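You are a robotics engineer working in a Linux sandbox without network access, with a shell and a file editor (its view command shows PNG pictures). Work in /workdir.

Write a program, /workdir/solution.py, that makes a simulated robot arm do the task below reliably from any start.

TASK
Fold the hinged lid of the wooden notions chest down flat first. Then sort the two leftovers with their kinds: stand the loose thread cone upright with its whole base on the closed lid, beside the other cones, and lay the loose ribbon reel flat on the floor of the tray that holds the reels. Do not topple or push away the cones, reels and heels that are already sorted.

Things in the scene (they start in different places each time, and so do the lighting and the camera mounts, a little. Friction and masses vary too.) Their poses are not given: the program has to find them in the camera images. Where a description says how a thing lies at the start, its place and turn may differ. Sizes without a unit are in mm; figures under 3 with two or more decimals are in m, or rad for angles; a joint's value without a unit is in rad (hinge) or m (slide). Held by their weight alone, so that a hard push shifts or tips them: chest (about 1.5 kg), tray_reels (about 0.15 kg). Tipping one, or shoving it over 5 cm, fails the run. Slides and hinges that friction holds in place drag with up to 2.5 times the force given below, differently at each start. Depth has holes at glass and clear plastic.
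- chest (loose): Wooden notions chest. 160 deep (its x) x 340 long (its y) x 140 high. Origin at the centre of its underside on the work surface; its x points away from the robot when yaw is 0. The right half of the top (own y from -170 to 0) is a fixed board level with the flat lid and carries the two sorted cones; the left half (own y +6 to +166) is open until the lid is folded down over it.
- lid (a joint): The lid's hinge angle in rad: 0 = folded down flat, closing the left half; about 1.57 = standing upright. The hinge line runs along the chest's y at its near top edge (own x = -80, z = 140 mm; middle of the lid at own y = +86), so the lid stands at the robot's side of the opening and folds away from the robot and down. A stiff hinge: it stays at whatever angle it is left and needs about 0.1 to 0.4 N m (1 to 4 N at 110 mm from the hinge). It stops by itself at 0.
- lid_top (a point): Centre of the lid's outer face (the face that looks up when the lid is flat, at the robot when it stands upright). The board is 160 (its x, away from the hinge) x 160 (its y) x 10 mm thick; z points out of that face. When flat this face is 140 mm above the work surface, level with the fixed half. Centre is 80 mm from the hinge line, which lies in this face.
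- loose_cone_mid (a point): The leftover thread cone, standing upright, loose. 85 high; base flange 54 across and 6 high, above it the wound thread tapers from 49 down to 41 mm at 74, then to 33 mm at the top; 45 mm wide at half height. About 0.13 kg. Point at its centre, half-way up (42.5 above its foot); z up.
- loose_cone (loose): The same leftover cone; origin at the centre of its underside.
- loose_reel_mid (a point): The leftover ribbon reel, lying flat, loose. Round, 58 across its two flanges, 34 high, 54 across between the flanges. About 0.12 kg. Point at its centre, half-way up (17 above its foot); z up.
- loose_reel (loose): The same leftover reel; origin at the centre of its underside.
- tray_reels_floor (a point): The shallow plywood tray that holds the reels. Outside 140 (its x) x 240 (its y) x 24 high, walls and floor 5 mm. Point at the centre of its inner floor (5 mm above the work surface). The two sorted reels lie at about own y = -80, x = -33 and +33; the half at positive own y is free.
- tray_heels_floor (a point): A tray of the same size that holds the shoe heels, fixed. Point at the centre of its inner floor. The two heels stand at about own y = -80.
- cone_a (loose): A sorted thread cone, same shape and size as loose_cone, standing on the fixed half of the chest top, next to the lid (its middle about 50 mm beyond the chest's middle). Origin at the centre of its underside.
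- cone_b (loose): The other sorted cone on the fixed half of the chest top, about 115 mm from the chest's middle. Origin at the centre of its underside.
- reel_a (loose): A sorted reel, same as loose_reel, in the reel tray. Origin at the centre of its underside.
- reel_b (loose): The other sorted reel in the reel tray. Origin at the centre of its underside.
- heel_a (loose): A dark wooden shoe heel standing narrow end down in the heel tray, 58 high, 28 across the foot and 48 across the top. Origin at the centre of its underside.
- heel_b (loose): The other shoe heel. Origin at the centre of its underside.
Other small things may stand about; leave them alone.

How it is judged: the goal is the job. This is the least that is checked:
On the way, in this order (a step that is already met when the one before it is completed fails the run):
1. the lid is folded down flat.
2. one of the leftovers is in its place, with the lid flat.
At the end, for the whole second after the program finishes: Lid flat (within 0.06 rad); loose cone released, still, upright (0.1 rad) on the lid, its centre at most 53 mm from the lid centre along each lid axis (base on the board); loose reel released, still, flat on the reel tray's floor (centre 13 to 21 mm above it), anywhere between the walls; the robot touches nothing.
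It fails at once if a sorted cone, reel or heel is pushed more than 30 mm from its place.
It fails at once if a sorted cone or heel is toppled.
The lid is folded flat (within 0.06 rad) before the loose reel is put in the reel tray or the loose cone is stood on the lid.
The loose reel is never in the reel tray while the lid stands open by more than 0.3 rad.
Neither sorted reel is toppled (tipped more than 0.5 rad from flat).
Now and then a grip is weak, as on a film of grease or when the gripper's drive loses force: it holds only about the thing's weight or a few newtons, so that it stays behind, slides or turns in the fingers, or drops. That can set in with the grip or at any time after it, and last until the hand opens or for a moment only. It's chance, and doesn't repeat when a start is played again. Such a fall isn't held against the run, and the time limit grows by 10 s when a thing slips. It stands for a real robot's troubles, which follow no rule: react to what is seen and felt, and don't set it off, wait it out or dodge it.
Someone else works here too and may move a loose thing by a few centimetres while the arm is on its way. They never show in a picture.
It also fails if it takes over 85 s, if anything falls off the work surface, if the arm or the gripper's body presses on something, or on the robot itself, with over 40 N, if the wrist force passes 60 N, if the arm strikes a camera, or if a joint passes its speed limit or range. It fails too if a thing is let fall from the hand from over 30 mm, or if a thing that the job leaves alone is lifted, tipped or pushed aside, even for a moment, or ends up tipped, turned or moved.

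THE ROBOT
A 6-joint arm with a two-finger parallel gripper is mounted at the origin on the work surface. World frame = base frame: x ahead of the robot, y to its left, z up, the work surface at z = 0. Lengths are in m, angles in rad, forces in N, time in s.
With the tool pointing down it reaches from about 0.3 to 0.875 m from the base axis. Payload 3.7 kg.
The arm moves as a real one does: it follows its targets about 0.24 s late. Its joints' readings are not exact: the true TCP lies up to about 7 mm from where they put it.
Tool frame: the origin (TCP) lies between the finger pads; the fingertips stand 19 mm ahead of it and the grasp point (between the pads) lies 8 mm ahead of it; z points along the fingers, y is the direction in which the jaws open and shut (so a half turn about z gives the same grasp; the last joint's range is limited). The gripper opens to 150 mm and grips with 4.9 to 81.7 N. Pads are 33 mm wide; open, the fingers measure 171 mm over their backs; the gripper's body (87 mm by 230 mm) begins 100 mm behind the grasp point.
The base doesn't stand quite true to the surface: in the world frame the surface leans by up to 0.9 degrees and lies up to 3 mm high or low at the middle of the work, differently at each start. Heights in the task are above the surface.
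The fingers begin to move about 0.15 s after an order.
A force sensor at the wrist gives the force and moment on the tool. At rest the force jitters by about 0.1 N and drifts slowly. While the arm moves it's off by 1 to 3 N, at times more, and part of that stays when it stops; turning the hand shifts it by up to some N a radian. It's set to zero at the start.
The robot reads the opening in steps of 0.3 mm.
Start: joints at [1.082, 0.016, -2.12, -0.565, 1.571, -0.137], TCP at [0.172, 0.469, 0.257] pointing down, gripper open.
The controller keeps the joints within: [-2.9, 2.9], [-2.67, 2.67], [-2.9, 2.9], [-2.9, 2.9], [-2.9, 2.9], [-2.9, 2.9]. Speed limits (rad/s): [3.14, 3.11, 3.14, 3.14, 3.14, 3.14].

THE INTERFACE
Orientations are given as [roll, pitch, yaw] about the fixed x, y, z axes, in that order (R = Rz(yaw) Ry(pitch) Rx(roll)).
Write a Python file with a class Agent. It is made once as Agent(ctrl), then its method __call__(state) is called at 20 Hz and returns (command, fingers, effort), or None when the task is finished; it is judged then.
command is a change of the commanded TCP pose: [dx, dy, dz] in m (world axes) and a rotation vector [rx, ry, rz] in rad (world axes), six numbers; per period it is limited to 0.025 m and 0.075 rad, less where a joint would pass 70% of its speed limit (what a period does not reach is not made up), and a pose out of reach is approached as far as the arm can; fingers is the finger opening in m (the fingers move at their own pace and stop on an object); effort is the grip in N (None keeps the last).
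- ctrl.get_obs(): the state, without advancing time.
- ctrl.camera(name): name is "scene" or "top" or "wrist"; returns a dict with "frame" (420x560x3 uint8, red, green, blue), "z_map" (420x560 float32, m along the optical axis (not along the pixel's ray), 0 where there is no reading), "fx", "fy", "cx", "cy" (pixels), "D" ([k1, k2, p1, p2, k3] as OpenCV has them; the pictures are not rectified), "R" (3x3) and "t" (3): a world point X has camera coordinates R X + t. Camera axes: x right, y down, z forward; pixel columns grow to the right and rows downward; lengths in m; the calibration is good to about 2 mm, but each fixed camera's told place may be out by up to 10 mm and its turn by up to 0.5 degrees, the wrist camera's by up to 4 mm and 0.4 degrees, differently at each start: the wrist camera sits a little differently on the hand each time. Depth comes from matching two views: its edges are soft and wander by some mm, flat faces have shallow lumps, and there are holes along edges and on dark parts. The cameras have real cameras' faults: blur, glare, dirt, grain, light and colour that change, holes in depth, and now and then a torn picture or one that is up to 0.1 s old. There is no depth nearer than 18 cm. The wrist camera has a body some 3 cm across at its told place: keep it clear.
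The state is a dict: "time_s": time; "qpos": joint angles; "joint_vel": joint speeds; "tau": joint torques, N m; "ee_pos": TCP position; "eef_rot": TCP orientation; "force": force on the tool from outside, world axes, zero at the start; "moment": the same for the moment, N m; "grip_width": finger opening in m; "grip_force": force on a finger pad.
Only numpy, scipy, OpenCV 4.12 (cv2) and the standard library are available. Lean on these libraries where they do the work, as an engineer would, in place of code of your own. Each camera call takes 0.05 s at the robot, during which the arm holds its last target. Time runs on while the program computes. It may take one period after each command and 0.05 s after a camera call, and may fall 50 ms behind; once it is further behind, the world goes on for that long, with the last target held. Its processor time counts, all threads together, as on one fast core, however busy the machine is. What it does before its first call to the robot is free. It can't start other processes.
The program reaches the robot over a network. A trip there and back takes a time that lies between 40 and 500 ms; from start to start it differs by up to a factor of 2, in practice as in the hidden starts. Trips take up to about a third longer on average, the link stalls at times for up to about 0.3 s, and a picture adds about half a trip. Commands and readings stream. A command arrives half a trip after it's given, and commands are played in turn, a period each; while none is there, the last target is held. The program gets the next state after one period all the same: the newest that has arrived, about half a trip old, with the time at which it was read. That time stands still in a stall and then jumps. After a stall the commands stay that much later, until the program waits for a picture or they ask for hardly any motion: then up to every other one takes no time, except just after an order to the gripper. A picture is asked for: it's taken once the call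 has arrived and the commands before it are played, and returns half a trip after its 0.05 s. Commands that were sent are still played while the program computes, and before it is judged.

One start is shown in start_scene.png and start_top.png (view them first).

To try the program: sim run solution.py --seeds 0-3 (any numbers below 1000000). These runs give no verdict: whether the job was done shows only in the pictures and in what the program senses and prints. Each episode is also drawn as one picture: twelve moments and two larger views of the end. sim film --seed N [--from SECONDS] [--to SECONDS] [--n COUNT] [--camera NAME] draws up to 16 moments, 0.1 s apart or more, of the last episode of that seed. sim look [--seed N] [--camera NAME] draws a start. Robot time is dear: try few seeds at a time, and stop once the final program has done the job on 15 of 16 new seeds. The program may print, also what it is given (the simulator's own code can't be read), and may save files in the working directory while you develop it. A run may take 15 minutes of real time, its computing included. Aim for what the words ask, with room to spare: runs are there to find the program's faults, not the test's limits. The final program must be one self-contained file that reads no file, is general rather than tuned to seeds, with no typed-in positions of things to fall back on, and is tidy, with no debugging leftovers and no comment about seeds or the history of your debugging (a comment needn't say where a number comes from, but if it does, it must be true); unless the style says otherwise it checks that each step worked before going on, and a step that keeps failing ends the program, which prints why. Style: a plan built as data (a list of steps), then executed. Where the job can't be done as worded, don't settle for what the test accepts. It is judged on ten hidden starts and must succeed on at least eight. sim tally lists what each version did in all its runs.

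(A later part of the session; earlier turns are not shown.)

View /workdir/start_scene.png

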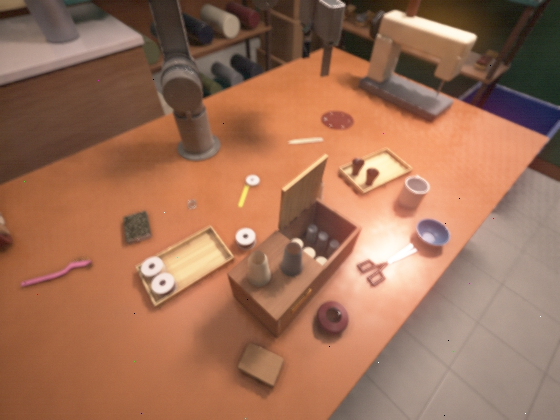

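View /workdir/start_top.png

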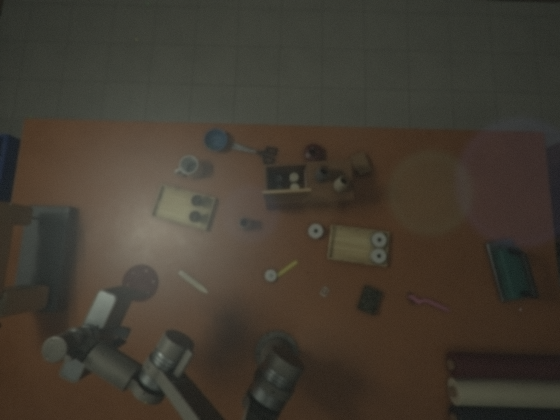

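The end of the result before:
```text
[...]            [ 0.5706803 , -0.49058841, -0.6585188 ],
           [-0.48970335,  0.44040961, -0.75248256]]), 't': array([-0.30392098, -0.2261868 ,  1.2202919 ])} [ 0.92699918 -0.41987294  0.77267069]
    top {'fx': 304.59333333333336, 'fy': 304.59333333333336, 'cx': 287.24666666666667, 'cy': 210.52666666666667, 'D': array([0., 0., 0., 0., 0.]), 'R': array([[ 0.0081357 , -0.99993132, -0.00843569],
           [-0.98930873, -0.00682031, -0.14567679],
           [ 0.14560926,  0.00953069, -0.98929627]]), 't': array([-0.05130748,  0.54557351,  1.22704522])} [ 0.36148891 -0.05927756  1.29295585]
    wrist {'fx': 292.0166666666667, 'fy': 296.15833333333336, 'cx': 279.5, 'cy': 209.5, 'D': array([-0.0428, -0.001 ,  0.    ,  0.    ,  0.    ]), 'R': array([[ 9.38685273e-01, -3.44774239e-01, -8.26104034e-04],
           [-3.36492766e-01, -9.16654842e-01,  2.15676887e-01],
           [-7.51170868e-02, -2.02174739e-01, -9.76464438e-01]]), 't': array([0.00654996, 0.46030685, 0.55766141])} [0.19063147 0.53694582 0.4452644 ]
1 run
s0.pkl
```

```bash
cd /workdir; cat > dev/v.py <<'E'
import numpy as np, pickle, cv2
from scipy.spatial.transform import Rotation as Rot
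def cloud(c):
    h,w=c['z_map'].shape
    u,v=np.meshgrid(np.arange(w),np.arange(h))
    K=np.array([[c['fx'],0,c['cx']],[0,c['fy'],c['cy']],[0,0,1]])
    p=cv2.undistortPoints(np.stack([u,v],-1).reshape(-1,1,2).astype(np.float32),K,c['D']).reshape(h,w,2)
    z=c['z_map']
    X=np.dstack([p*z[...,None],z])
    return (X-c['t'])@c['R'], z>0
def hv(c,lo=-0.02,hi=0.2):
    P,ok=cloud(c)
    im=cv2.applyColorMap(np.clip((P[...,2]-lo)/(hi-lo)*255,0,255).astype(np.uint8),cv2.COLORMAP_TURBO)
    im[~ok]=0
    return im
E
cat > dev/a.py <<'E'
from v import *
d=pickle.load(open('data/s0.pkl','rb'))
rows=[np.hstack([d[n]['frame'][...,::-1],hv(d[n]),hv(d[n],-0.02,0.04)]) for n in('scene','top','wrist')]
cv2.imwrite('../pics/a.png',np.vstack(rows))
st=d['st'];R=Rot.from_euler('xyz',st['eef_rot']).as_matrix();c=d['wrist']
print(R.T@(-c['R'].T@c['t']-st['ee_pos']), R.T@c['R'].T)
E
cd dev; python3 a.py
```

View /workdir/pics/a.png

```text
[ 0.06977815 -0.00604105 -0.1880295 ] [[-2.12435049e-04 -9.76620682e-01 -2.14969763e-01]
 [ 9.99999720e-01 -5.31269373e-05 -7.46849796e-04]
 [ 7.17968271e-04 -2.14969861e-01  9.76620419e-01]]
```

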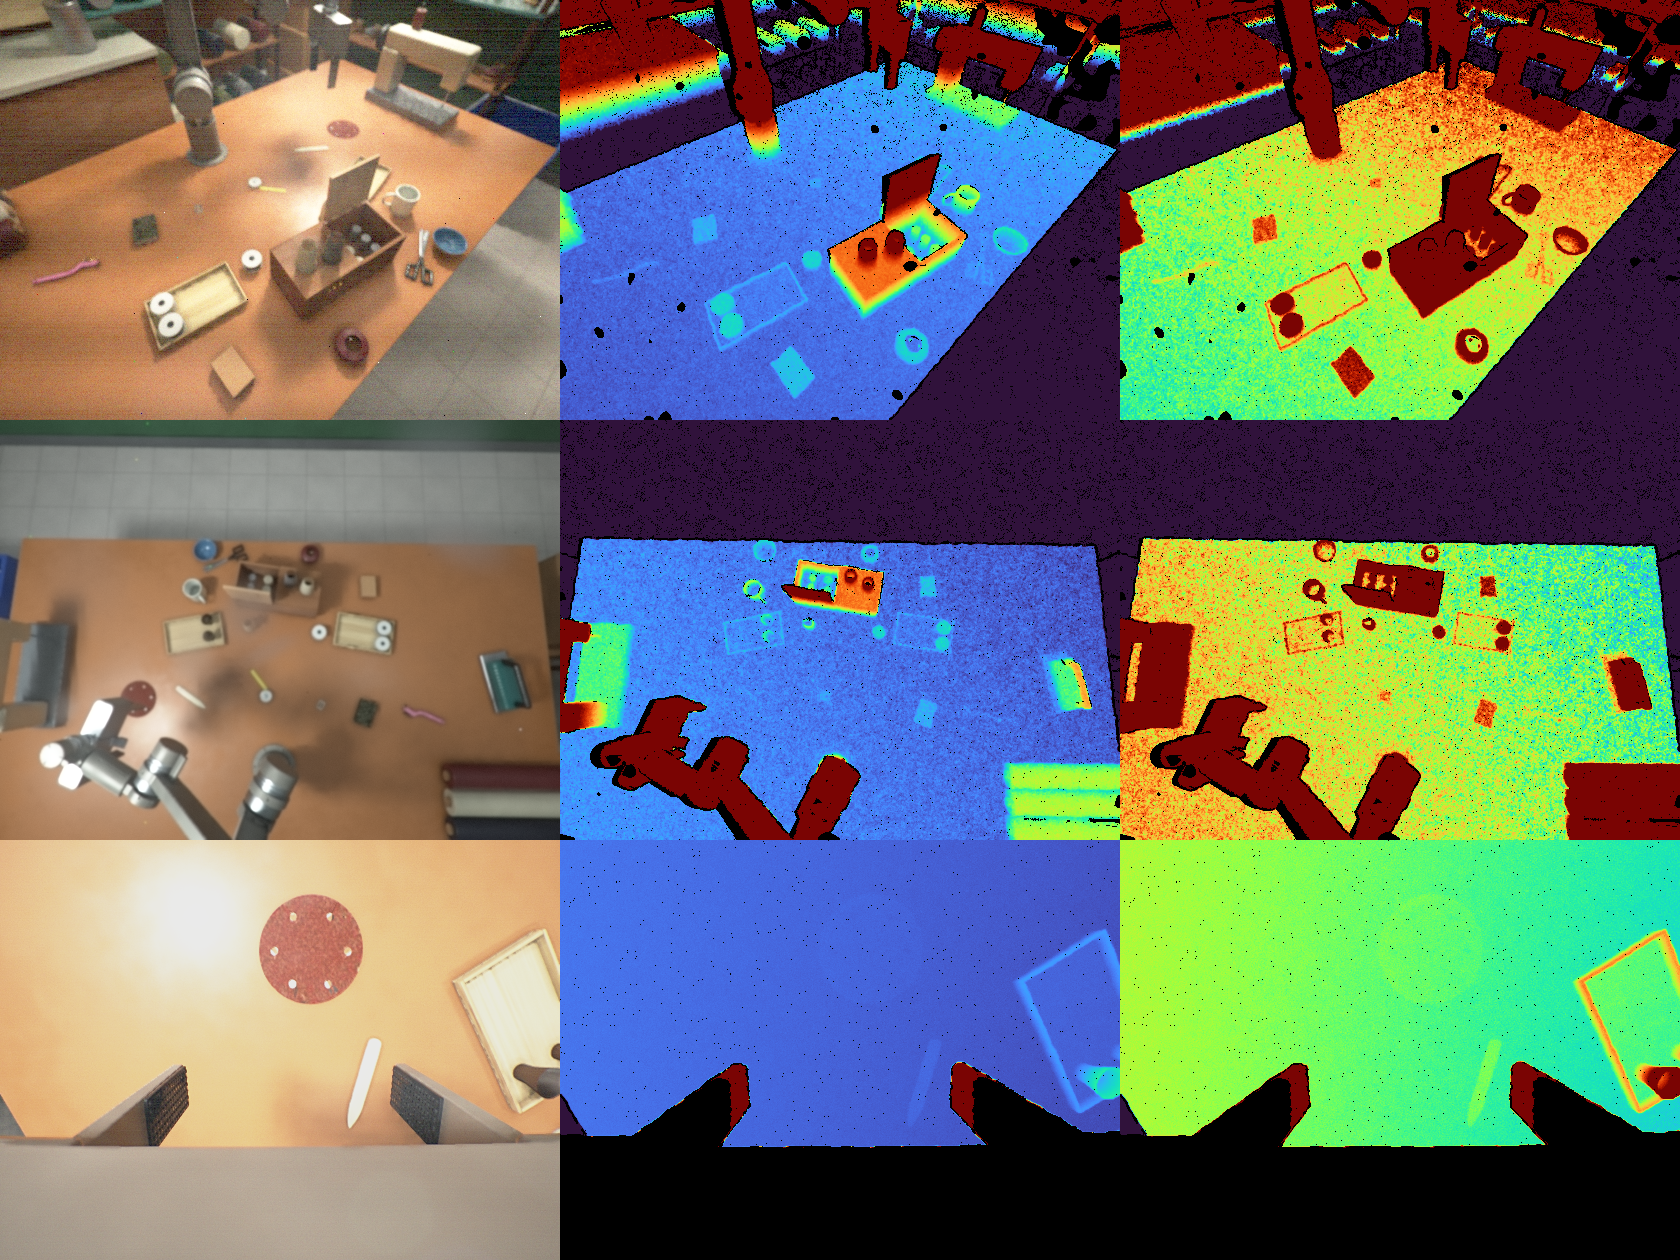

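```bash
cd /workdir; cat > dev/cap1.py <<'E'
import numpy as np, pickle, os
from scipy.spatial.transform import Rotation as Rot
def down(yaw): return Rot.from_euler('xyz',[np.pi,0,yaw])
class Agent:
    def __init__(s, ctrl):
        s.c=ctrl; s.g=s.run(); s.log=[]; s.pics=[]; s.f=0.15
    def __call__(s, st):
        s.st=st
        cmd=next(s.g,None)
        if cmd is None:
            k=len(os.listdir('/workdir/dev/data'))
            pickle.dump({'log':s.log,'pics':s.pics},open(f'/workdir/dev/data/s{k}.pkl','wb')); print('saved',k)
            return None
        s.log.append((st,s.p.copy(),s.r.as_rotvec()))
        return cmd,s.f,20
    def pic(s,n):
        c=s.c.camera(n); s.pics.append((n,c,s.c.get_obs()))
    def move(s,p,r,wait=12):
        p=np.array(p); d=p-s.p; w=(r*s.r.inv()).as_rotvec()
        n=int(max(np.linalg.norm(d)/0.25,np.linalg.norm(w)/0.8,0.4)*20)
        u=np.linspace(0,1,n+1); u=u*u*(3-2*u)
        for k in np.diff(u):
            s.p=s.p+d*k; s.r=Rot.from_rotvec(w*k)*s.r
            yield np.r_[d*k,w*k]
        for _ in range(wait): yield np.zeros(6)
    def run(s):
        s.p=np.array(s.st['ee_pos']); s.r=Rot.from_euler('xyz',s.st['eef_rot'])
        for n in('top','scene','wrist'): s.pic(n)
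        yield from s.move([0.25,0.4,0.42],down(0.9),0)
        yield from s.move([0.42,0.0,0.42],down(0))
        s.pic('wrist'); s.pic('scene')
        yield from s.move([0.52,0.0,0.42],down(0))
        s.pic('wrist')
        if len(os.listdir('/workdir/dev/data'))==1:
            yield from s.move([0.45,0.0,0.42],Rot.from_euler('x',0.6)*down(0.7))
            s.pic('scene')
            yield from s.move([0.55,-0.1,0.42],Rot.from_euler('y',-0.6)*down(-0.7))
            s.f=0.0
            yield from s.move([0.42,-0.1,0.40],down(0),30)
            s.pic('scene');s.pic('wrist')
E
sim run dev/cap1.py --seeds 1; sim run dev/cap1.py --seeds 2-4; ls dev/data pics
```

```text
seed 1: ran (13.45 s)
  peaks (forces smoothed over 0.04 s; joint_speed as a share of its limit): {'wrist_N': 1.48, 'joint_speed': 0.45}
  printed:
    saved 1
seed 1 drawn, picture: /workdir/pics/film_2_1.png
1 run
seed 2: ran (6.51 s)
  peaks (forces smoothed over 0.04 s; joint_speed as a share of its limit): {'wrist_N': 1.47, 'joint_speed': 0.3}
  printed:
    saved 3
seed 3: ran (6.18 s)
  peaks (forces smoothed over 0.04 s; joint_speed as a share of its limit): {'wrist_N': 1.47, 'joint_speed': 0.31}
  printed:
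    saved 2
seed 4: ran (6.17 s)
  peaks (forces smoothed over 0.04 s; joint_speed as a share of its limit): {'wrist_N': 1.47, 'joint_speed': 0.31}
  printed:
    saved 4
seed 2 drawn, picture: /workdir/pics/film_5_2.png
seed 3 drawn, picture: /workdir/pics/film_5_3.png
seed 4 drawn, picture: /workdir/pics/film_5_4.png
3 run
dev/data:
s0.pkl
s1.pkl
s2.pkl
s3.pkl
s4.pkl

pics:
a.png
film_2_1.png
film_5_2.png
film_5_3.png
film_5_4.png
look_1.png
look_2.png
look_3.png
look_4.png
```

```bash
cd /workdir/dev; cat > a.py <<'E'
from v import *
rows=[]
for k in range(1,5):
    d=pickle.load(open(f'data/s{k}.pkl','rb'))
    c=d['pics'][3][1]; c2=d['pics'][5][1]
    rows.append(np.hstack([c['frame'][:310,:,::-1],hv(c)[:310],hv(c2,-0.01,0.1)[:310]]))
cv2.imwrite('../pics/a.png',np.vstack(rows))
d=pickle.load(open(f'data/s1.pkl','rb'))
sc=[c for n,c,_ in d['pics'] if n=='scene']
cv2.imwrite('../pics/b.png',np.hstack([cv2.resize(c['frame'][:250,120:450,::-1],None,fx=2,fy=2) for c in sc[1:]]))
np.set_printoptions(precision=4,suppress=True,linewidth=200)
for st,p,r in d['log'][::4]: print(round(st['time_s'],2),p,st['ee_pos']-p,st['force'],st['grip_width'],st['grip_force'])
E
python3 a.py
```

View /workdir/pics/a.png

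View /workdir/pics/film_2_1.png

```text
0.0 [0.173  0.468  0.2589] [-0.001   0.0009 -0.0021] [0. 0. 0.] 0.149894 0.0
0.64 [0.1922 0.4511 0.2992] [-0.0202  0.0179 -0.0421] [-0.0896  0.2189 -0.2225] 0.149894 0.0
0.84 [0.2225 0.4243 0.3626] [-0.0448  0.0387 -0.0937] [-1.1144  0.6939 -0.9009] 0.149894 0.0
1.06 [0.2462 0.4033 0.4121] [-0.0439  0.0412 -0.094 ] [-2.413  -0.7219  0.8358] 0.149894 0.0
1.26 [0.2517 0.396  0.42  ] [-0.0214  0.0262 -0.0441] [0.0509 0.9293 0.2105] 0.149894 0.0
1.46 [0.264 0.367 0.42 ] [-0.0175  0.039  -0.0089] [ 0.6909  1.1538 -0.0682] 0.149894 0.0
1.65 [0.2855 0.3165 0.42  ] [-0.031   0.0733 -0.0018] [-1.4339  1.9152 -0.2186] 0.149894 0.0
1.84 [0.3127 0.2524 0.42  ] [-0.0452  0.1084 -0.    ] [-0.5908  1.0815  2.9892] 0.149894 0.0
2.05 [0.3425 0.1824 0.42  ] [-0.052   0.1268  0.0007] [-1.4088  0.7195  0.5905] 0.149894 0.0
2.26 [0.3714 0.1143 0.42  ] [-0.0519  0.1293  0.001 ] [1.5621 1.5639 0.0031] 0.149894 0.0
2.46 [0.3962 0.056  0.42  ] [-0.0473  0.1196  0.0011] [-0.9451 -0.2805  0.0006] 0.149894 0.0
2.65 [0.4135 0.0153 0.42  ] [-0.0394  0.0975  0.0004] [-0.6323  0.2885  1.2516] 0.149894 0.0
2.86 [ 0.42 -0.    0.42] [-0.0226  0.0553  0.0003] [-0.156   0.0854 -1.0004] 0.149894 0.0
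3.06 [ 0.42 -0.    0.42] [-0.0081  0.0184  0.    ] [-1.801  -1.7838 -1.0286] 0.149894 0.0
3.25 [ 0.42 -0.    0.42] [-0.0022  0.0048  0.0004] [-1.1456  0.3421 -0.6619] 0.149894 0.0
3.44 [ 0.42 -0.    0.42] [-0.0005  0.0019  0.0006] [-1.6022 -0.0675  0.4209] 0.149894 0.0
3.99 [ 0.47 -0.    0.42] [-0.0497  0.0005  0.0006] [-2.1913  0.3079 -0.1795] 0.149894 0.0
4.18 [0.52 0.   0.42] [-0.0834 -0.0002  0.0022] [-3.7225 -0.2957  0.1568] 0.149894 0.0
4.38 [0.52 0.   0.42] [-0.034  -0.0006  0.0021] [-0.5077  0.6214  1.7514] 0.149894 0.0
4.58 [0.52 0.   0.42] [-0.0071 -0.0004 -0.0003] [-0.6319 -0.4724  0.4975] 0.149894 0.0
4.78 [0.52 0.   0.42] [-0.0017  0.0002  0.0011] [-1.6099 -0.0623 -0.0793] 0.149894 0.0
5.15 [0.5139 0.     0.42  ] [0.0061 0.0004 0.0008] [-1.6668 -0.0187  0.2352] 0.149894 0.0
5.36 [0.499 0.    0.42 ] [0.0202 0.0015 0.0003] [-1.3042 -0.5551  0.007 ] 0.149894 0.0
5.55 [0.4802 0.     0.42  ] [ 0.0299  0.0015 -0.0003] [-0.2882 -0.3309  0.5397] 0.149894 0.0
5.73 [0.4628 0.     0.42  ] [ 0.0334  0.001  -0.0001] [-2.0177  1.2047 -0.6238] 0.149894 0.0
5.95 [0.4516 0.     0.42  ] [ 0.0247  0.0004 -0.001 ] [-2.542  -0.4666 -1.3691] 0.149894 0.0
6.14 [0.45 0.   0.42] [ 0.0115  0.0002 -0.0005] [-0.4457  0.0687 -0.467 ] 0.149894 0.0
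6.35 [0.45 0.   0.42] [ 0.0034 -0.0001  0.0005] [-1.217 -0.91  -1.593] 0.149894 0.0
6.54 [0.45 0.   0.42] [0.001  0.0005 0.0007] [-0.7585 -0.4442 -1.0784] 0.149894 0.0
6.91 [ 0.4509 -0.0009  0.42  ] [-0.0007  0.0015  0.0007] [-0.6489 -0.6463 -0.9838] 0.149894 0.0
7.11 [ 0.4578 -0.0078  0.42  ] [-0.0074  0.0082  0.0007] [-0.8856  0.2169 -0.7375] 0.149894 0.0
7.32 [ 0.4698 -0.0198  0.42  ] [-0.0159  0.017   0.0002] [-1.2955 -1.3443 -1.0638] 0.149894 0.0
7.51 [ 0.4852 -0.0352  0.42  ] [-0.0235  0.0247  0.0002] [-1.2623 -1.7243 -0.3077] 0.149894 0.0
7.71 [ 0.5021 -0.0521  0.42  ] [-0.0278  0.029  -0.0001] [-1.1229 -1.0568 -0.8401] 0.149894 0.0
7.9 [ 0.5189 -0.0689  0.42  ] [-0.0295  0.0308 -0.0005] [-2.3619 -0.5359 -0.4193] 0.149894 0.0
8.12 [ 0.5336 -0.0836  0.42  ] [-0.0266  0.0267 -0.0003] [-1.6747  0.5296 -0.6648] 0.149894 0.0
8.31 [ 0.5445 -0.0945  0.42  ] [-0.0227  0.0223 -0.0003] [-3.9485  1.4886 -0.1646] 0.149894 0.0
8.5 [ 0.5498 -0.0998  0.42  ] [-0.0152  0.0148 -0.0002] [-2.368   0.4482 -1.6639] 0.149894 0.0
8.71 [ 0.55 -0.1   0.42] [-0.0055  0.0053  0.0002] [-2.5549  0.3527 -1.5531] 0.149894 0.0
8.91 [ 0.55 -0.1   0.42] [-0.0013  0.0013  0.0007] [-3.3792  0.5991 -1.6744] 0.149894 0.0
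9.11 [ 0.55 -0.1   0.42] [-0.0002  0.0004  0.001 ] [-2.6646  0.5992 -1.0666] 0.149894 0.0
9.31 [ 0.5434 -0.1     0.419 ] [0.0067 0.0004 0.0019] [-2.6647  0.9347 -1.0775] 0.149894 0.0
9.51 [ 0.5189 -0.1     0.4152] [0.0301 0.0008 0.0034] [-2.7625  0.8033 -1.6073] 0.14393399999999998 0.0
9.72 [ 0.485 -0.1    0.41 ] [0.0519 0.001  0.0052] [-2.0754  0.37   -0.5388] 0.109068 0.0
9.91 [ 0.4511 -0.1     0.4048] [0.0626 0.0002 0.0074] [-2.3721  0.4387 -1.0294] 0.075096 0.0
10.11 [ 0.4266 -0.1     0.401 ] [ 0.0553 -0.0007  0.0069] [-1.4758  0.136   0.6973] 0.039633999999999996 0.0
10.31 [ 0.42 -0.1   0.4 ] [ 0.0306 -0.0004  0.0035] [ 0.1965 -1.6252  0.231 ] 0.005065999999999999 0.0
10.52 [ 0.42 -0.1   0.4 ] [0.0093 0.0003 0.0009] [-1.3423 -1.373  -0.631 ] 0.000596 0.0
10.7 [ 0.42 -0.1   0.4 ] [0.0025 0.0004 0.0001] [-1.8555 -0.2357  0.4527] 0.000596 0.0
10.92 [ 0.42 -0.1   0.4 ] [0.0006 0.0004 0.0003] [-1.4008  0.1325  0.1389] 0.000596 0.0
11.11 [ 0.42 -0.1   0.4 ] [0.0003 0.0004 0.0005] [-1.4774  0.1133  0.1544] 0.000596 0.0
11.31 [ 0.42 -0.1   0.4 ] [0.0003 0.0004 0.0006] [-1.5066  0.0729 -0.0519] 0.000596 0.0
11.51 [ 0.42 -0.1   0.4 ] [0.0002 0.0005 0.0006] [-1.4377 -0.0816 -0.0879] 0.000596 0.0
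11.72 [ 0.42 -0.1   0.4 ] [0.0002 0.0004 0.0006] [-1.4777 -0.1295 -0.011 ] 0.000596 0.0
```

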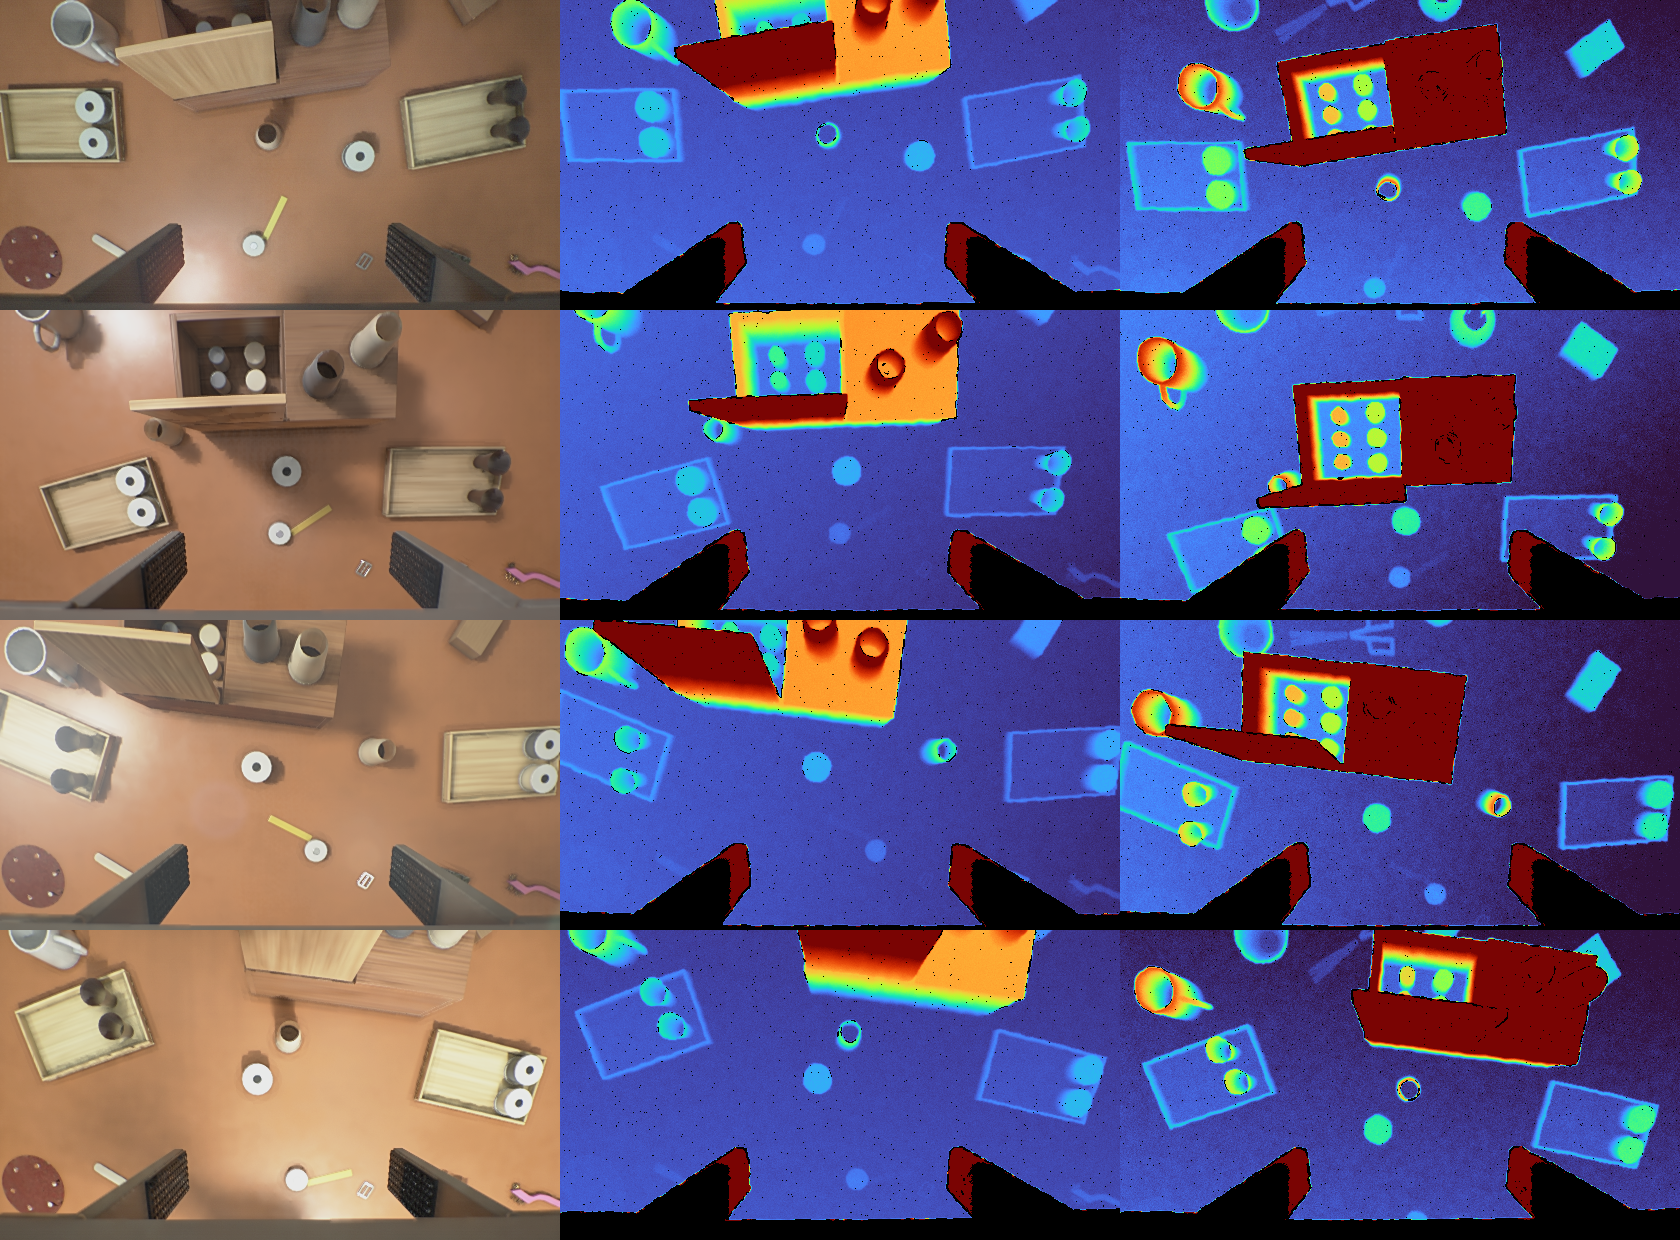

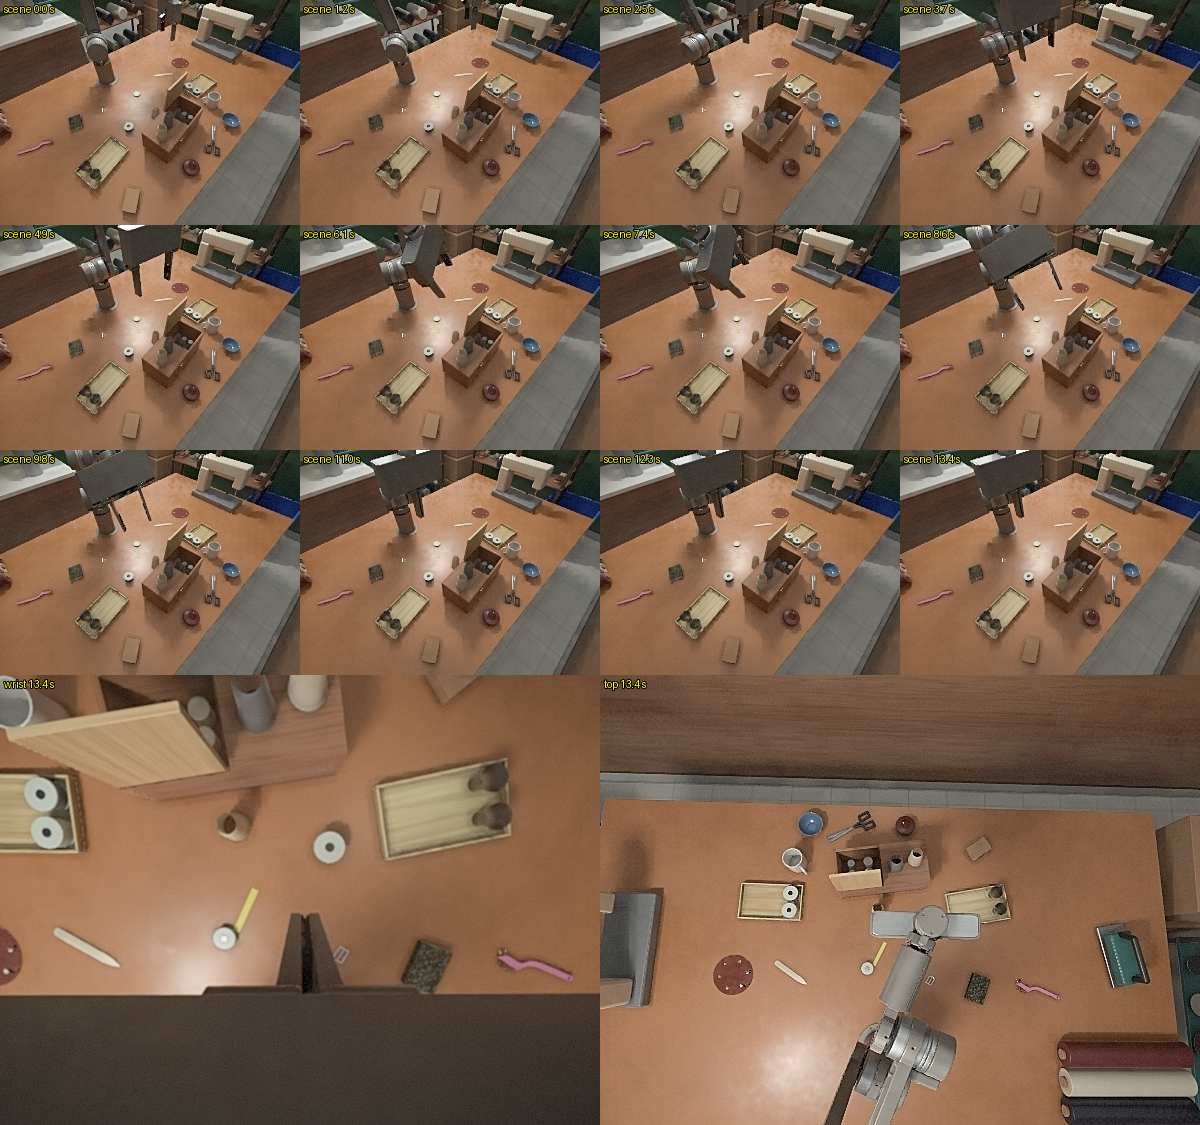

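```bash
cd /workdir/dev; cat > kin.py <<'E'
from v import *
from scipy.optimize import least_squares
np.set_printoptions(precision=4,suppress=True,linewidth=200)
d=pickle.load(open(f'data/s1.pkl','rb'))
L=[s for s,_,_ in d['log']][::2]
q=np.array([s['qpos'] for s in L]);P=np.array([s['ee_pos'] for s in L]);R=Rot.from_euler('xyz',[s['eef_rot'] for s in L])
print(q[::6])
import itertools
ax={'x':[1,0,0],'y':[0,1,0],'z':[0,0,1]}
def rots(A,q):
    out=[];r=Rot.identity(len(q))
    for i in range(6):
        r=r*Rot.from_rotvec(np.outer(q[:,i],A[i]));out.append(r)
    return out
res=[]
opts=[np.array(v)*s for v in ax.values() for s in(1,-1)]
for a2,a3,a4 in itertools.product(opts[2:4]+opts[:2],repeat=3):
  if abs(a2@a3)<1 or abs(a2@a4)<1: continue
  for a5,a6 in itertools.product(opts,repeat=2):
    A=[opts[4],a2,a3,a4,a5,a6]
    E=rots(A,q)[-1].inv()*R
    res.append(((E*E.mean().inv()).magnitude().max(),np.array(A),E.mean().as_matrix()))
res.sort(key=lambda r:r[0])
for r in res[:3]: print(r)
A=res[0][1]; rs=rots(A,q)
M=np.concatenate([np.tile(np.eye(3),(len(q),1,1))[:,:,2:]]+[r.as_matrix() for r in rs],2).reshape(-1,19)
x,*_=np.linalg.lstsq(M,P.ravel(),rcond=1e-5);print(x[0],x[1:].reshape(6,3),abs(M@x-P.ravel()).max())
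E
python3 kin.py
cat > a.py <<'E'
from v import *
def plot(pts,lim,s=3000):
    W=int((lim[1]-lim[0])*s);H=int((lim[3]-lim[2])*s);im=np.full((H,W,3),255,np.uint8)
    for g in np.arange(-1,1,0.01):
        c=(150,150,255) if abs(g)<1e-6 else (220,220,220)
        cv2.line(im,(int((g-lim[0])*s),0),(int((g-lim[0])*s),H),c);cv2.line(im,(0,int((lim[3]-g)*s)),(W,int((lim[3]-g)*s)),c)
    for p,col in pts:
        for a,b in p: cv2.circle(im,(int((a-lim[0])*s),int((lim[3]-b)*s)),1,col,-1)
    return im
if __name__=='__main__':
  cols=[(255,0,0),(0,160,0),(0,0,255),(0,0,0),(200,0,200)];F=[]
  for k in range(1,5):
    d=pickle.load(open(f'data/s{k}.pkl','rb'))
    _,c,st=d['pics'][5]
    R=Rot.from_euler('xyz',st['eef_rot']).as_matrix()
    print(R.T@(-c['R'].T@c['t']-st['ee_pos']), Rot.from_matrix(R.T@c['R'].T).as_euler('xyz'),c['fx'],c['fy'],c['cx'],c['D'])
    P,ok=cloud(c);T=(P[ok]-st['ee_pos'])@R;T=T[T[:,2]<0.04];F.append(T)
  ims=[np.hstack([plot([(T[:,[1,2]],c)],(-.1,.1,-.04,.04)),plot([(T[:,[0,2]],c)],(-.04,.04,-.04,.04)),plot([(T[:,[1,0]],c)],(-.1,.1,-.04,.04))]) for T,c in zip(F,cols)]
  cv2.imwrite('../pics/a.png',np.vstack(ims))
E
python3 a.py
```

View /workdir/pics/a.png

View /workdir/pics/b.png

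```text
[[ 1.0822  0.0162 -2.1205 -0.5643  1.5708 -0.1368]
 [ 1.0036 -0.0849 -2.007  -0.3491  1.5708 -0.0953]
 [ 0.8454 -0.1921 -1.7846 -0.0239  1.5708 -0.0329]
 [ 0.4808 -0.3533 -1.882   0.0398  1.5708 -0.0655]
 [-0.0326 -0.3533 -1.883   0.0408  1.5708 -0.1522]
 [-0.1588 -0.3075 -1.8559  0.021   1.5708 -0.1617]
 [-0.1421 -0.1417 -1.7326 -0.0221  1.5708 -0.1412]
 [-0.1307 -0.0583 -1.6639 -0.0368  1.5708 -0.1307]
 [-0.2468 -0.1342 -1.7429 -0.0274  1.7815 -0.4877]
 [-0.4453 -0.1555 -1.7041  0.2859  2.0861 -1.1847]
 [-0.4574 -0.151  -1.6944  0.3193  2.1041 -1.235 ]
 [-0.5034 -0.2194 -1.8672  0.0175  2.1467 -0.9076]
 [-0.4886 -0.2203 -2.168  -0.7431  2.0245 -0.1113]
 [-0.4112 -0.1258 -2.2276 -1.0865  1.8081  0.3383]
 [-0.4056 -0.1221 -2.2273 -1.0877  1.7949  0.3502]
 [-0.4263 -0.2536 -2.0402 -0.4478  1.724  -0.0943]
 [-0.3931 -0.2741 -1.9017 -0.0648  1.5773 -0.3818]
 [-0.3915 -0.2752 -1.8968 -0.0523  1.5712 -0.3913]]
(np.float64(1.4141731344682323e-15), array([[ 0,  0,  1],
       [ 0,  1,  0],
       [ 0, -1,  0],
       [ 0,  1,  0],
       [ 0,  0,  1],
       [ 0, -1,  0]]), array([[-0., -1., -0.],
       [-0.,  0., -1.],
       [ 1., -0., -0.]]))
(np.float64(0.4248063349232576), array([[ 0,  0,  1],
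       [ 0, -1,  0],
       [ 0, -1,  0],
       [ 0,  1,  0],
       [ 0,  0,  1],
       [ 0, -1,  0]]), array([[ 0.0707, -0.9942, -0.0811],
       [ 0.3324,  0.1002, -0.9378],
       [ 0.9405,  0.0394,  0.3376]]))
(np.float64(0.47553899882262146), array([[ 0,  0,  1],
       [ 0, -1,  0],
       [ 0, -1,  0],
       [ 0,  1,  0],
       [ 0, -1,  0],
       [ 0,  0, -1]]), array([[ 0.9483,  0.0081,  0.3173],
       [-0.0211, -0.9959,  0.0883],
       [ 0.3167, -0.0905, -0.9442]]))
0.13731499999999994 [[ 0.      0.0171  0.1373]
 [ 0.      0.0171  0.4156]
 [-0.      0.0171  0.3268]
 [-0.      0.0171  0.1063]
 [ 0.     -0.1289  0.1063]
 [ 0.     -0.1289  0.    ]] 2.3037127760972e-15
[ 0.06937772 -0.00598512 -0.18812222] [-2.16537310e-01 -7.13941281e-04  1.57106265e+00] 292.0166666666667 296.15833333333336 279.5 [-0.0428 -0.001   0.      0.      0.    ]
[ 0.06904613 -0.00591572 -0.18806888] [-2.16673296e-01 -7.14052669e-04  1.57113861e+00] 292.0166666666667 296.15833333333336 279.5 [-0.0428 -0.001   0.      0.      0.    ]
[ 0.06952977 -0.00600609 -0.18808335] [-2.16592835e-01 -7.08096057e-04  1.57104244e+00] 292.0166666666667 296.15833333333336 279.5 [-0.0428 -0.001   0.      0.      0.    ]
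[ 0.06903006 -0.0059199  -0.18751079] [-2.17646310e-01 -8.37135402e-04  1.57107627e+00] 292.0166666666667 296.15833333333336 279.5 [-0.0428 -0.001   0.      0.      0.    ]
```

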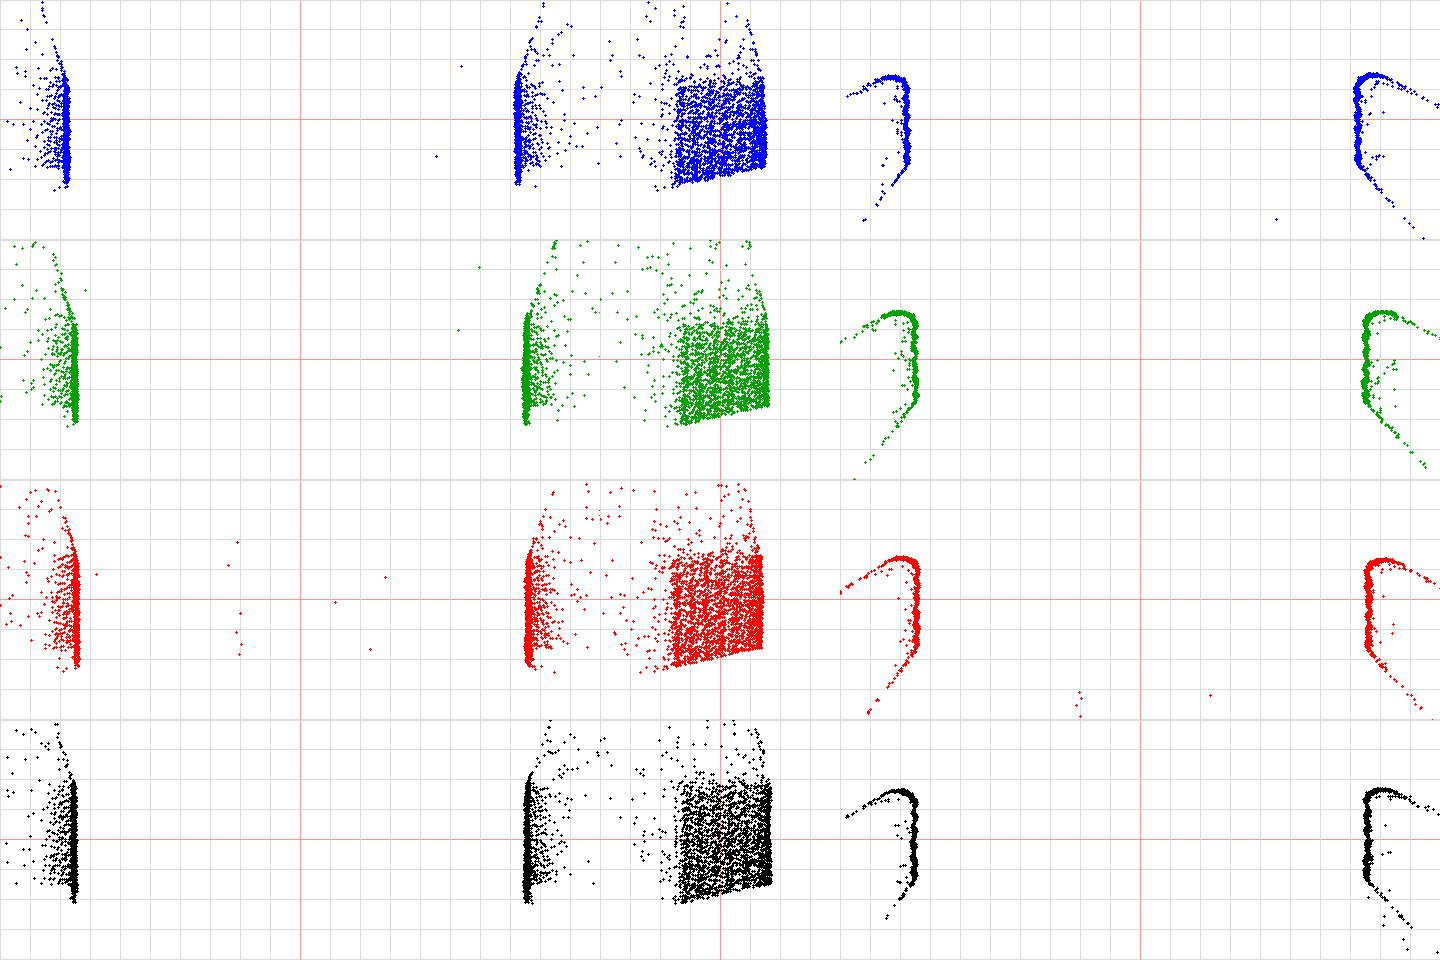

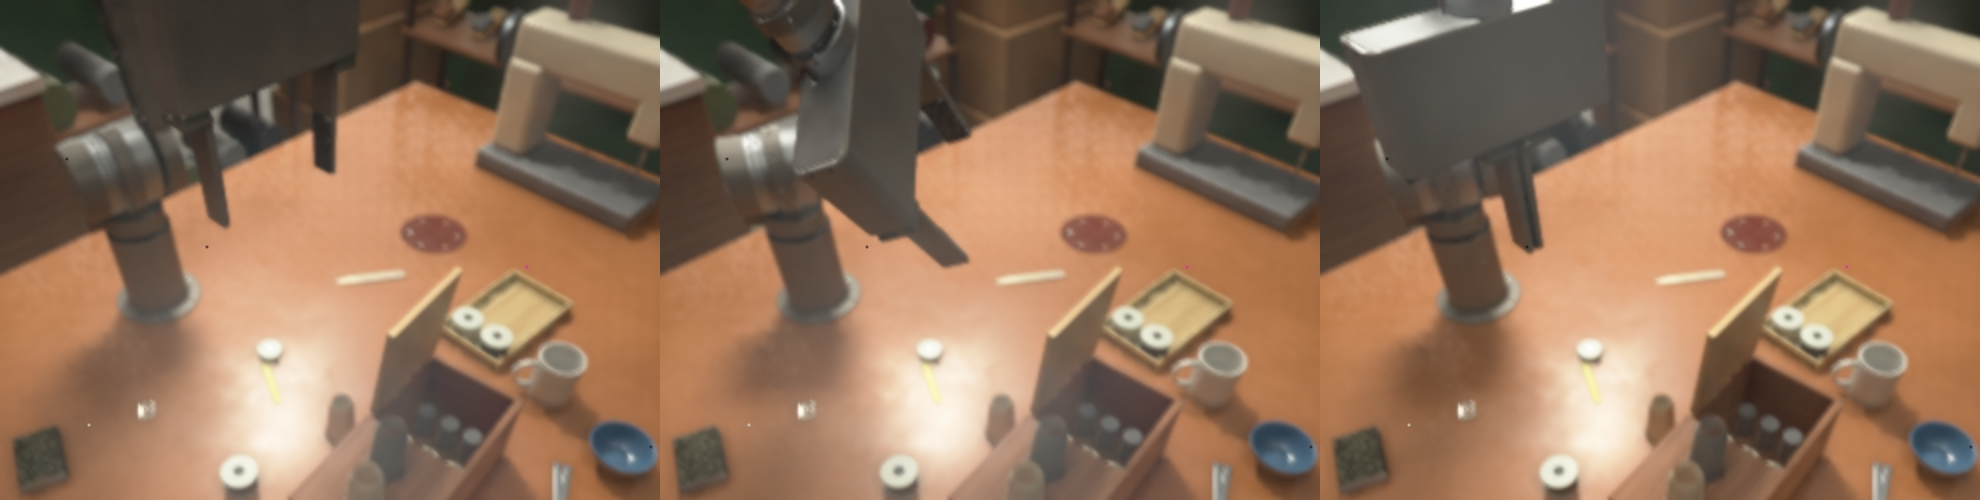

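```bash
cd /workdir/dev; cat > b.py <<'E'
from v import *
from a import plot
from scipy import ndimage as ni
np.set_printoptions(precision=4,suppress=True,linewidth=200)
rows=[]
for k in range(1,5):
    d=pickle.load(open(f'data/s{k}.pkl','rb'))
    row=[]
    for j in (3,5):
        _,c,st=d['pics'][j]
        P,ok=cloud(c);Q=P[ok];Q=Q[Q[:,2]<0.33]
        pl=np.zeros(3);A=np.c_[Q[:,:2],np.ones(len(Q))]
        for t in(.03,.01,.004,.003):
            m=abs(Q[:,2]-A@pl)<t;pl=np.linalg.lstsq(A[m],Q[m,2],rcond=None)[0]
        Q[:,2]-=A@pl
        print(k,j,'plane',pl,'z@.5',pl@[.5,0,1],'rms',Q[m,2].std(),'top',np.median(Q[abs(Q[:,2]-.14)<.008,2]))
        Q=Q[Q[:,2]>0.01]
        ij=((Q[:,:2]+[0,1])/0.004).astype(int);g=np.zeros((300,500),bool);g[ij[:,0],ij[:,1]]=1
        L,n=ni.label(g,np.ones((3,3)));l=L[ij[:,0],ij[:,1]]
        for i in range(1,n+1):
            B=Q[l==i]
            if len(B)<100: continue
            top=np.percentile(B[:,2],97);T=B[B[:,2]>top*.7];r=cv2.minAreaRect(T[:,:2].astype(np.float32))
            if j==5:print('   ',len(B),np.array(r[0]),np.array(r[1]),round(top,4))
            if 0.065<top<0.09 and max(r[1])<0.06:
                row.append(plot([(B[:,:2]-r[0],(255,0,0)),(T[:,:2]-r[0],(0,0,255))],(-.05,.05,-.05,.05)))
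                row.append(plot([(np.c_[np.linalg.norm(B[:,:2]-r[0],axis=1),B[:,2]],(255,0,0))],(0,.05,0,.1)))
    im=np.hstack(row);rows.append(np.pad(im,((0,0),(0,1400-im.shape[1]),(0,0))))
cv2.imwrite('../pics/a.png',np.vstack(rows))
E
python3 b.py
```

View /workdir/pics/a.png

```text
1 3 plane [-0.0172  0.006   0.0074] z@.5 -0.0011554150188295845 rms 0.0011151387992879248 top 0.1399064940110127
1 5 plane [-0.0174  0.0058  0.0077] z@.5 -0.0010109735167107368 rms 0.001111898801774598 top 0.13986751564637132
    309 [0.2849 0.0634] [0.0409 0.0458] 0.016
    711 [ 0.4728 -0.1562] [0.0563 0.0676] 0.0361
    2714 [ 0.5532 -0.4404] [0.1166 0.0626] 0.0567
    3307 [0.5267 0.3713] [0.0622 0.1257] 0.0403
    332 [0.5087 0.0293] [0.0416 0.0413] 0.0766
    22826 [0.6188 0.0294] [0.0662 0.3417] 0.2984
    2397 [0.691  0.3551] [0.1126 0.0772] 0.0834
    1760 [ 0.7721 -0.3713] [0.0608 0.0958] 0.0318
    904 [0.8236 0.3165] [0.104  0.0535] 0.0389
    673 [ 0.8315 -0.0688] [0.0298 0.0719] 0.0371
2 3 plane [ 0.0098  0.0129 -0.0079] z@.5 -0.003049639338333625 rms 0.001099302079721228 top 0.13997102628999736
2 5 plane [ 0.0097  0.0129 -0.0077] z@.5 -0.0028693787167527168 rms 0.0010946150143701608 top 0.13997143835766304
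    1871 [0.3867 0.3771] [0.0687 0.2757] 0.0409
    330 [0.3289 0.0075] [0.0442 0.0429] 0.0161
    2185 [ 0.4675 -0.3469] [0.2423 0.1374] 0.0573
    661 [ 0.4576 -0.006 ] [0.0557 0.0549] 0.0359
    23151 [0.5677 0.0143] [0.0702 0.3298] 0.2995
    464 [0.541  0.2267] [0.029  0.0552] 0.0798
    2967 [0.7456 0.4294] [0.091  0.0957] 0.0834
    1922 [ 0.7833 -0.3557] [0.0926 0.065 ] 0.0318
    1106 [ 0.8145 -0.1268] [0.0565 0.0786] 0.0373
    679 [0.8243 0.2907] [0.0991 0.0377] 0.0392
3 3 plane [-0.0004  0.013  -0.0032] z@.5 -0.003416673991671753 rms 0.0011110536457378498 top 0.14005554380921587
3 5 plane [-0.0005  0.0128 -0.0032] z@.5 -0.003455372779985071 rms 0.001107157923717222 top 0.1400073681521104
    325 [ 0.3141 -0.071 ] [0.0453 0.0425] 0.0162
    2978 [ 0.4999 -0.5337] [0.1241 0.0648] 0.0402
    2586 [0.4966 0.4176] [0.0607 0.1295] 0.0566
    667 [0.4846 0.0542] [0.0533 0.0576] 0.0356
    297 [0.48  0.534] [0.1374 0.0112] 0.024
    604 [ 0.5148 -0.1847] [0.0464 0.0415] 0.0788
    23625 [0.6292 0.1129] [0.0793 0.3293] 0.2974
    2100 [0.6809 0.4305] [0.1192 0.0765] 0.0833
    1819 [ 0.7477 -0.3701] [0.0634 0.0943] 0.0317
    1147 [0.8156 0.2755] [0.0872 0.119 ] 0.039
    117 [0.8166 0.0536] [0.0816 0.0429] 0.0122
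    121 [ 0.8436 -0.0661] [0.0074 0.0367] 0.0286
4 3 plane [-0.0141  0.0038  0.0028] z@.5 -0.004201081223727886 rms 0.0011084120034592494 top 0.1405030052771392
4 5 plane [-0.014   0.0037  0.003 ] z@.5 -0.004009238617581102 rms 0.001105283148773283 top 0.1404324578151015
    127 [ 0.2909 -0.0294] [0.0433 0.0157] 0.0267
    2872 [ 0.4816 -0.4088] [0.2273 0.1238] 0.0405
    681 [0.4805 0.0508] [0.0561 0.0552] 0.0358
    2379 [0.6351 0.3508] [0.0585 0.0457] 0.0548
    250 [ 0.5632 -0.0095] [0.0383 0.0404] 0.0758
    631 [0.5776 0.3197] [0.0467 0.0501] 0.0575
    25646 [ 0.6782 -0.1046] [0.0799 0.326 ] 0.2996
    2638 [0.7361 0.4258] [0.1245 0.0768] 0.0838
    824 [ 0.7936 -0.3641] [0.0844 0.0564] 0.043
    997 [0.8194 0.2615] [0.0998 0.0565] 0.0386
    184 [ 0.8336 -0.0766] [0.0177 0.0653] 0.0479
```

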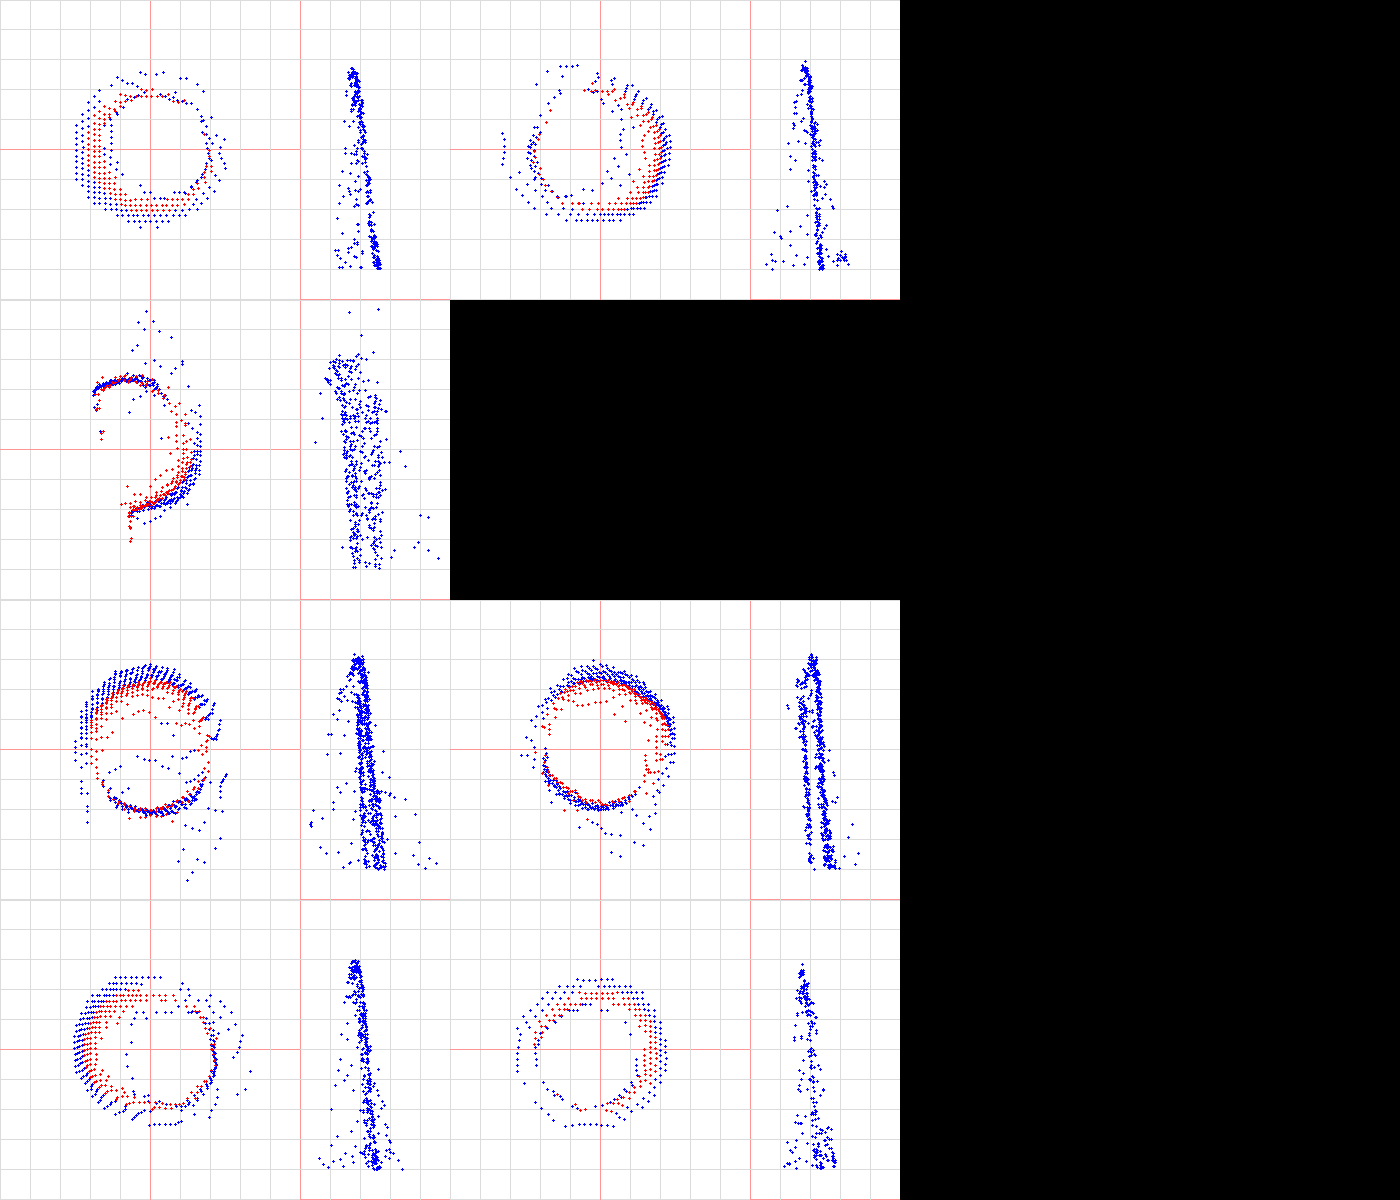

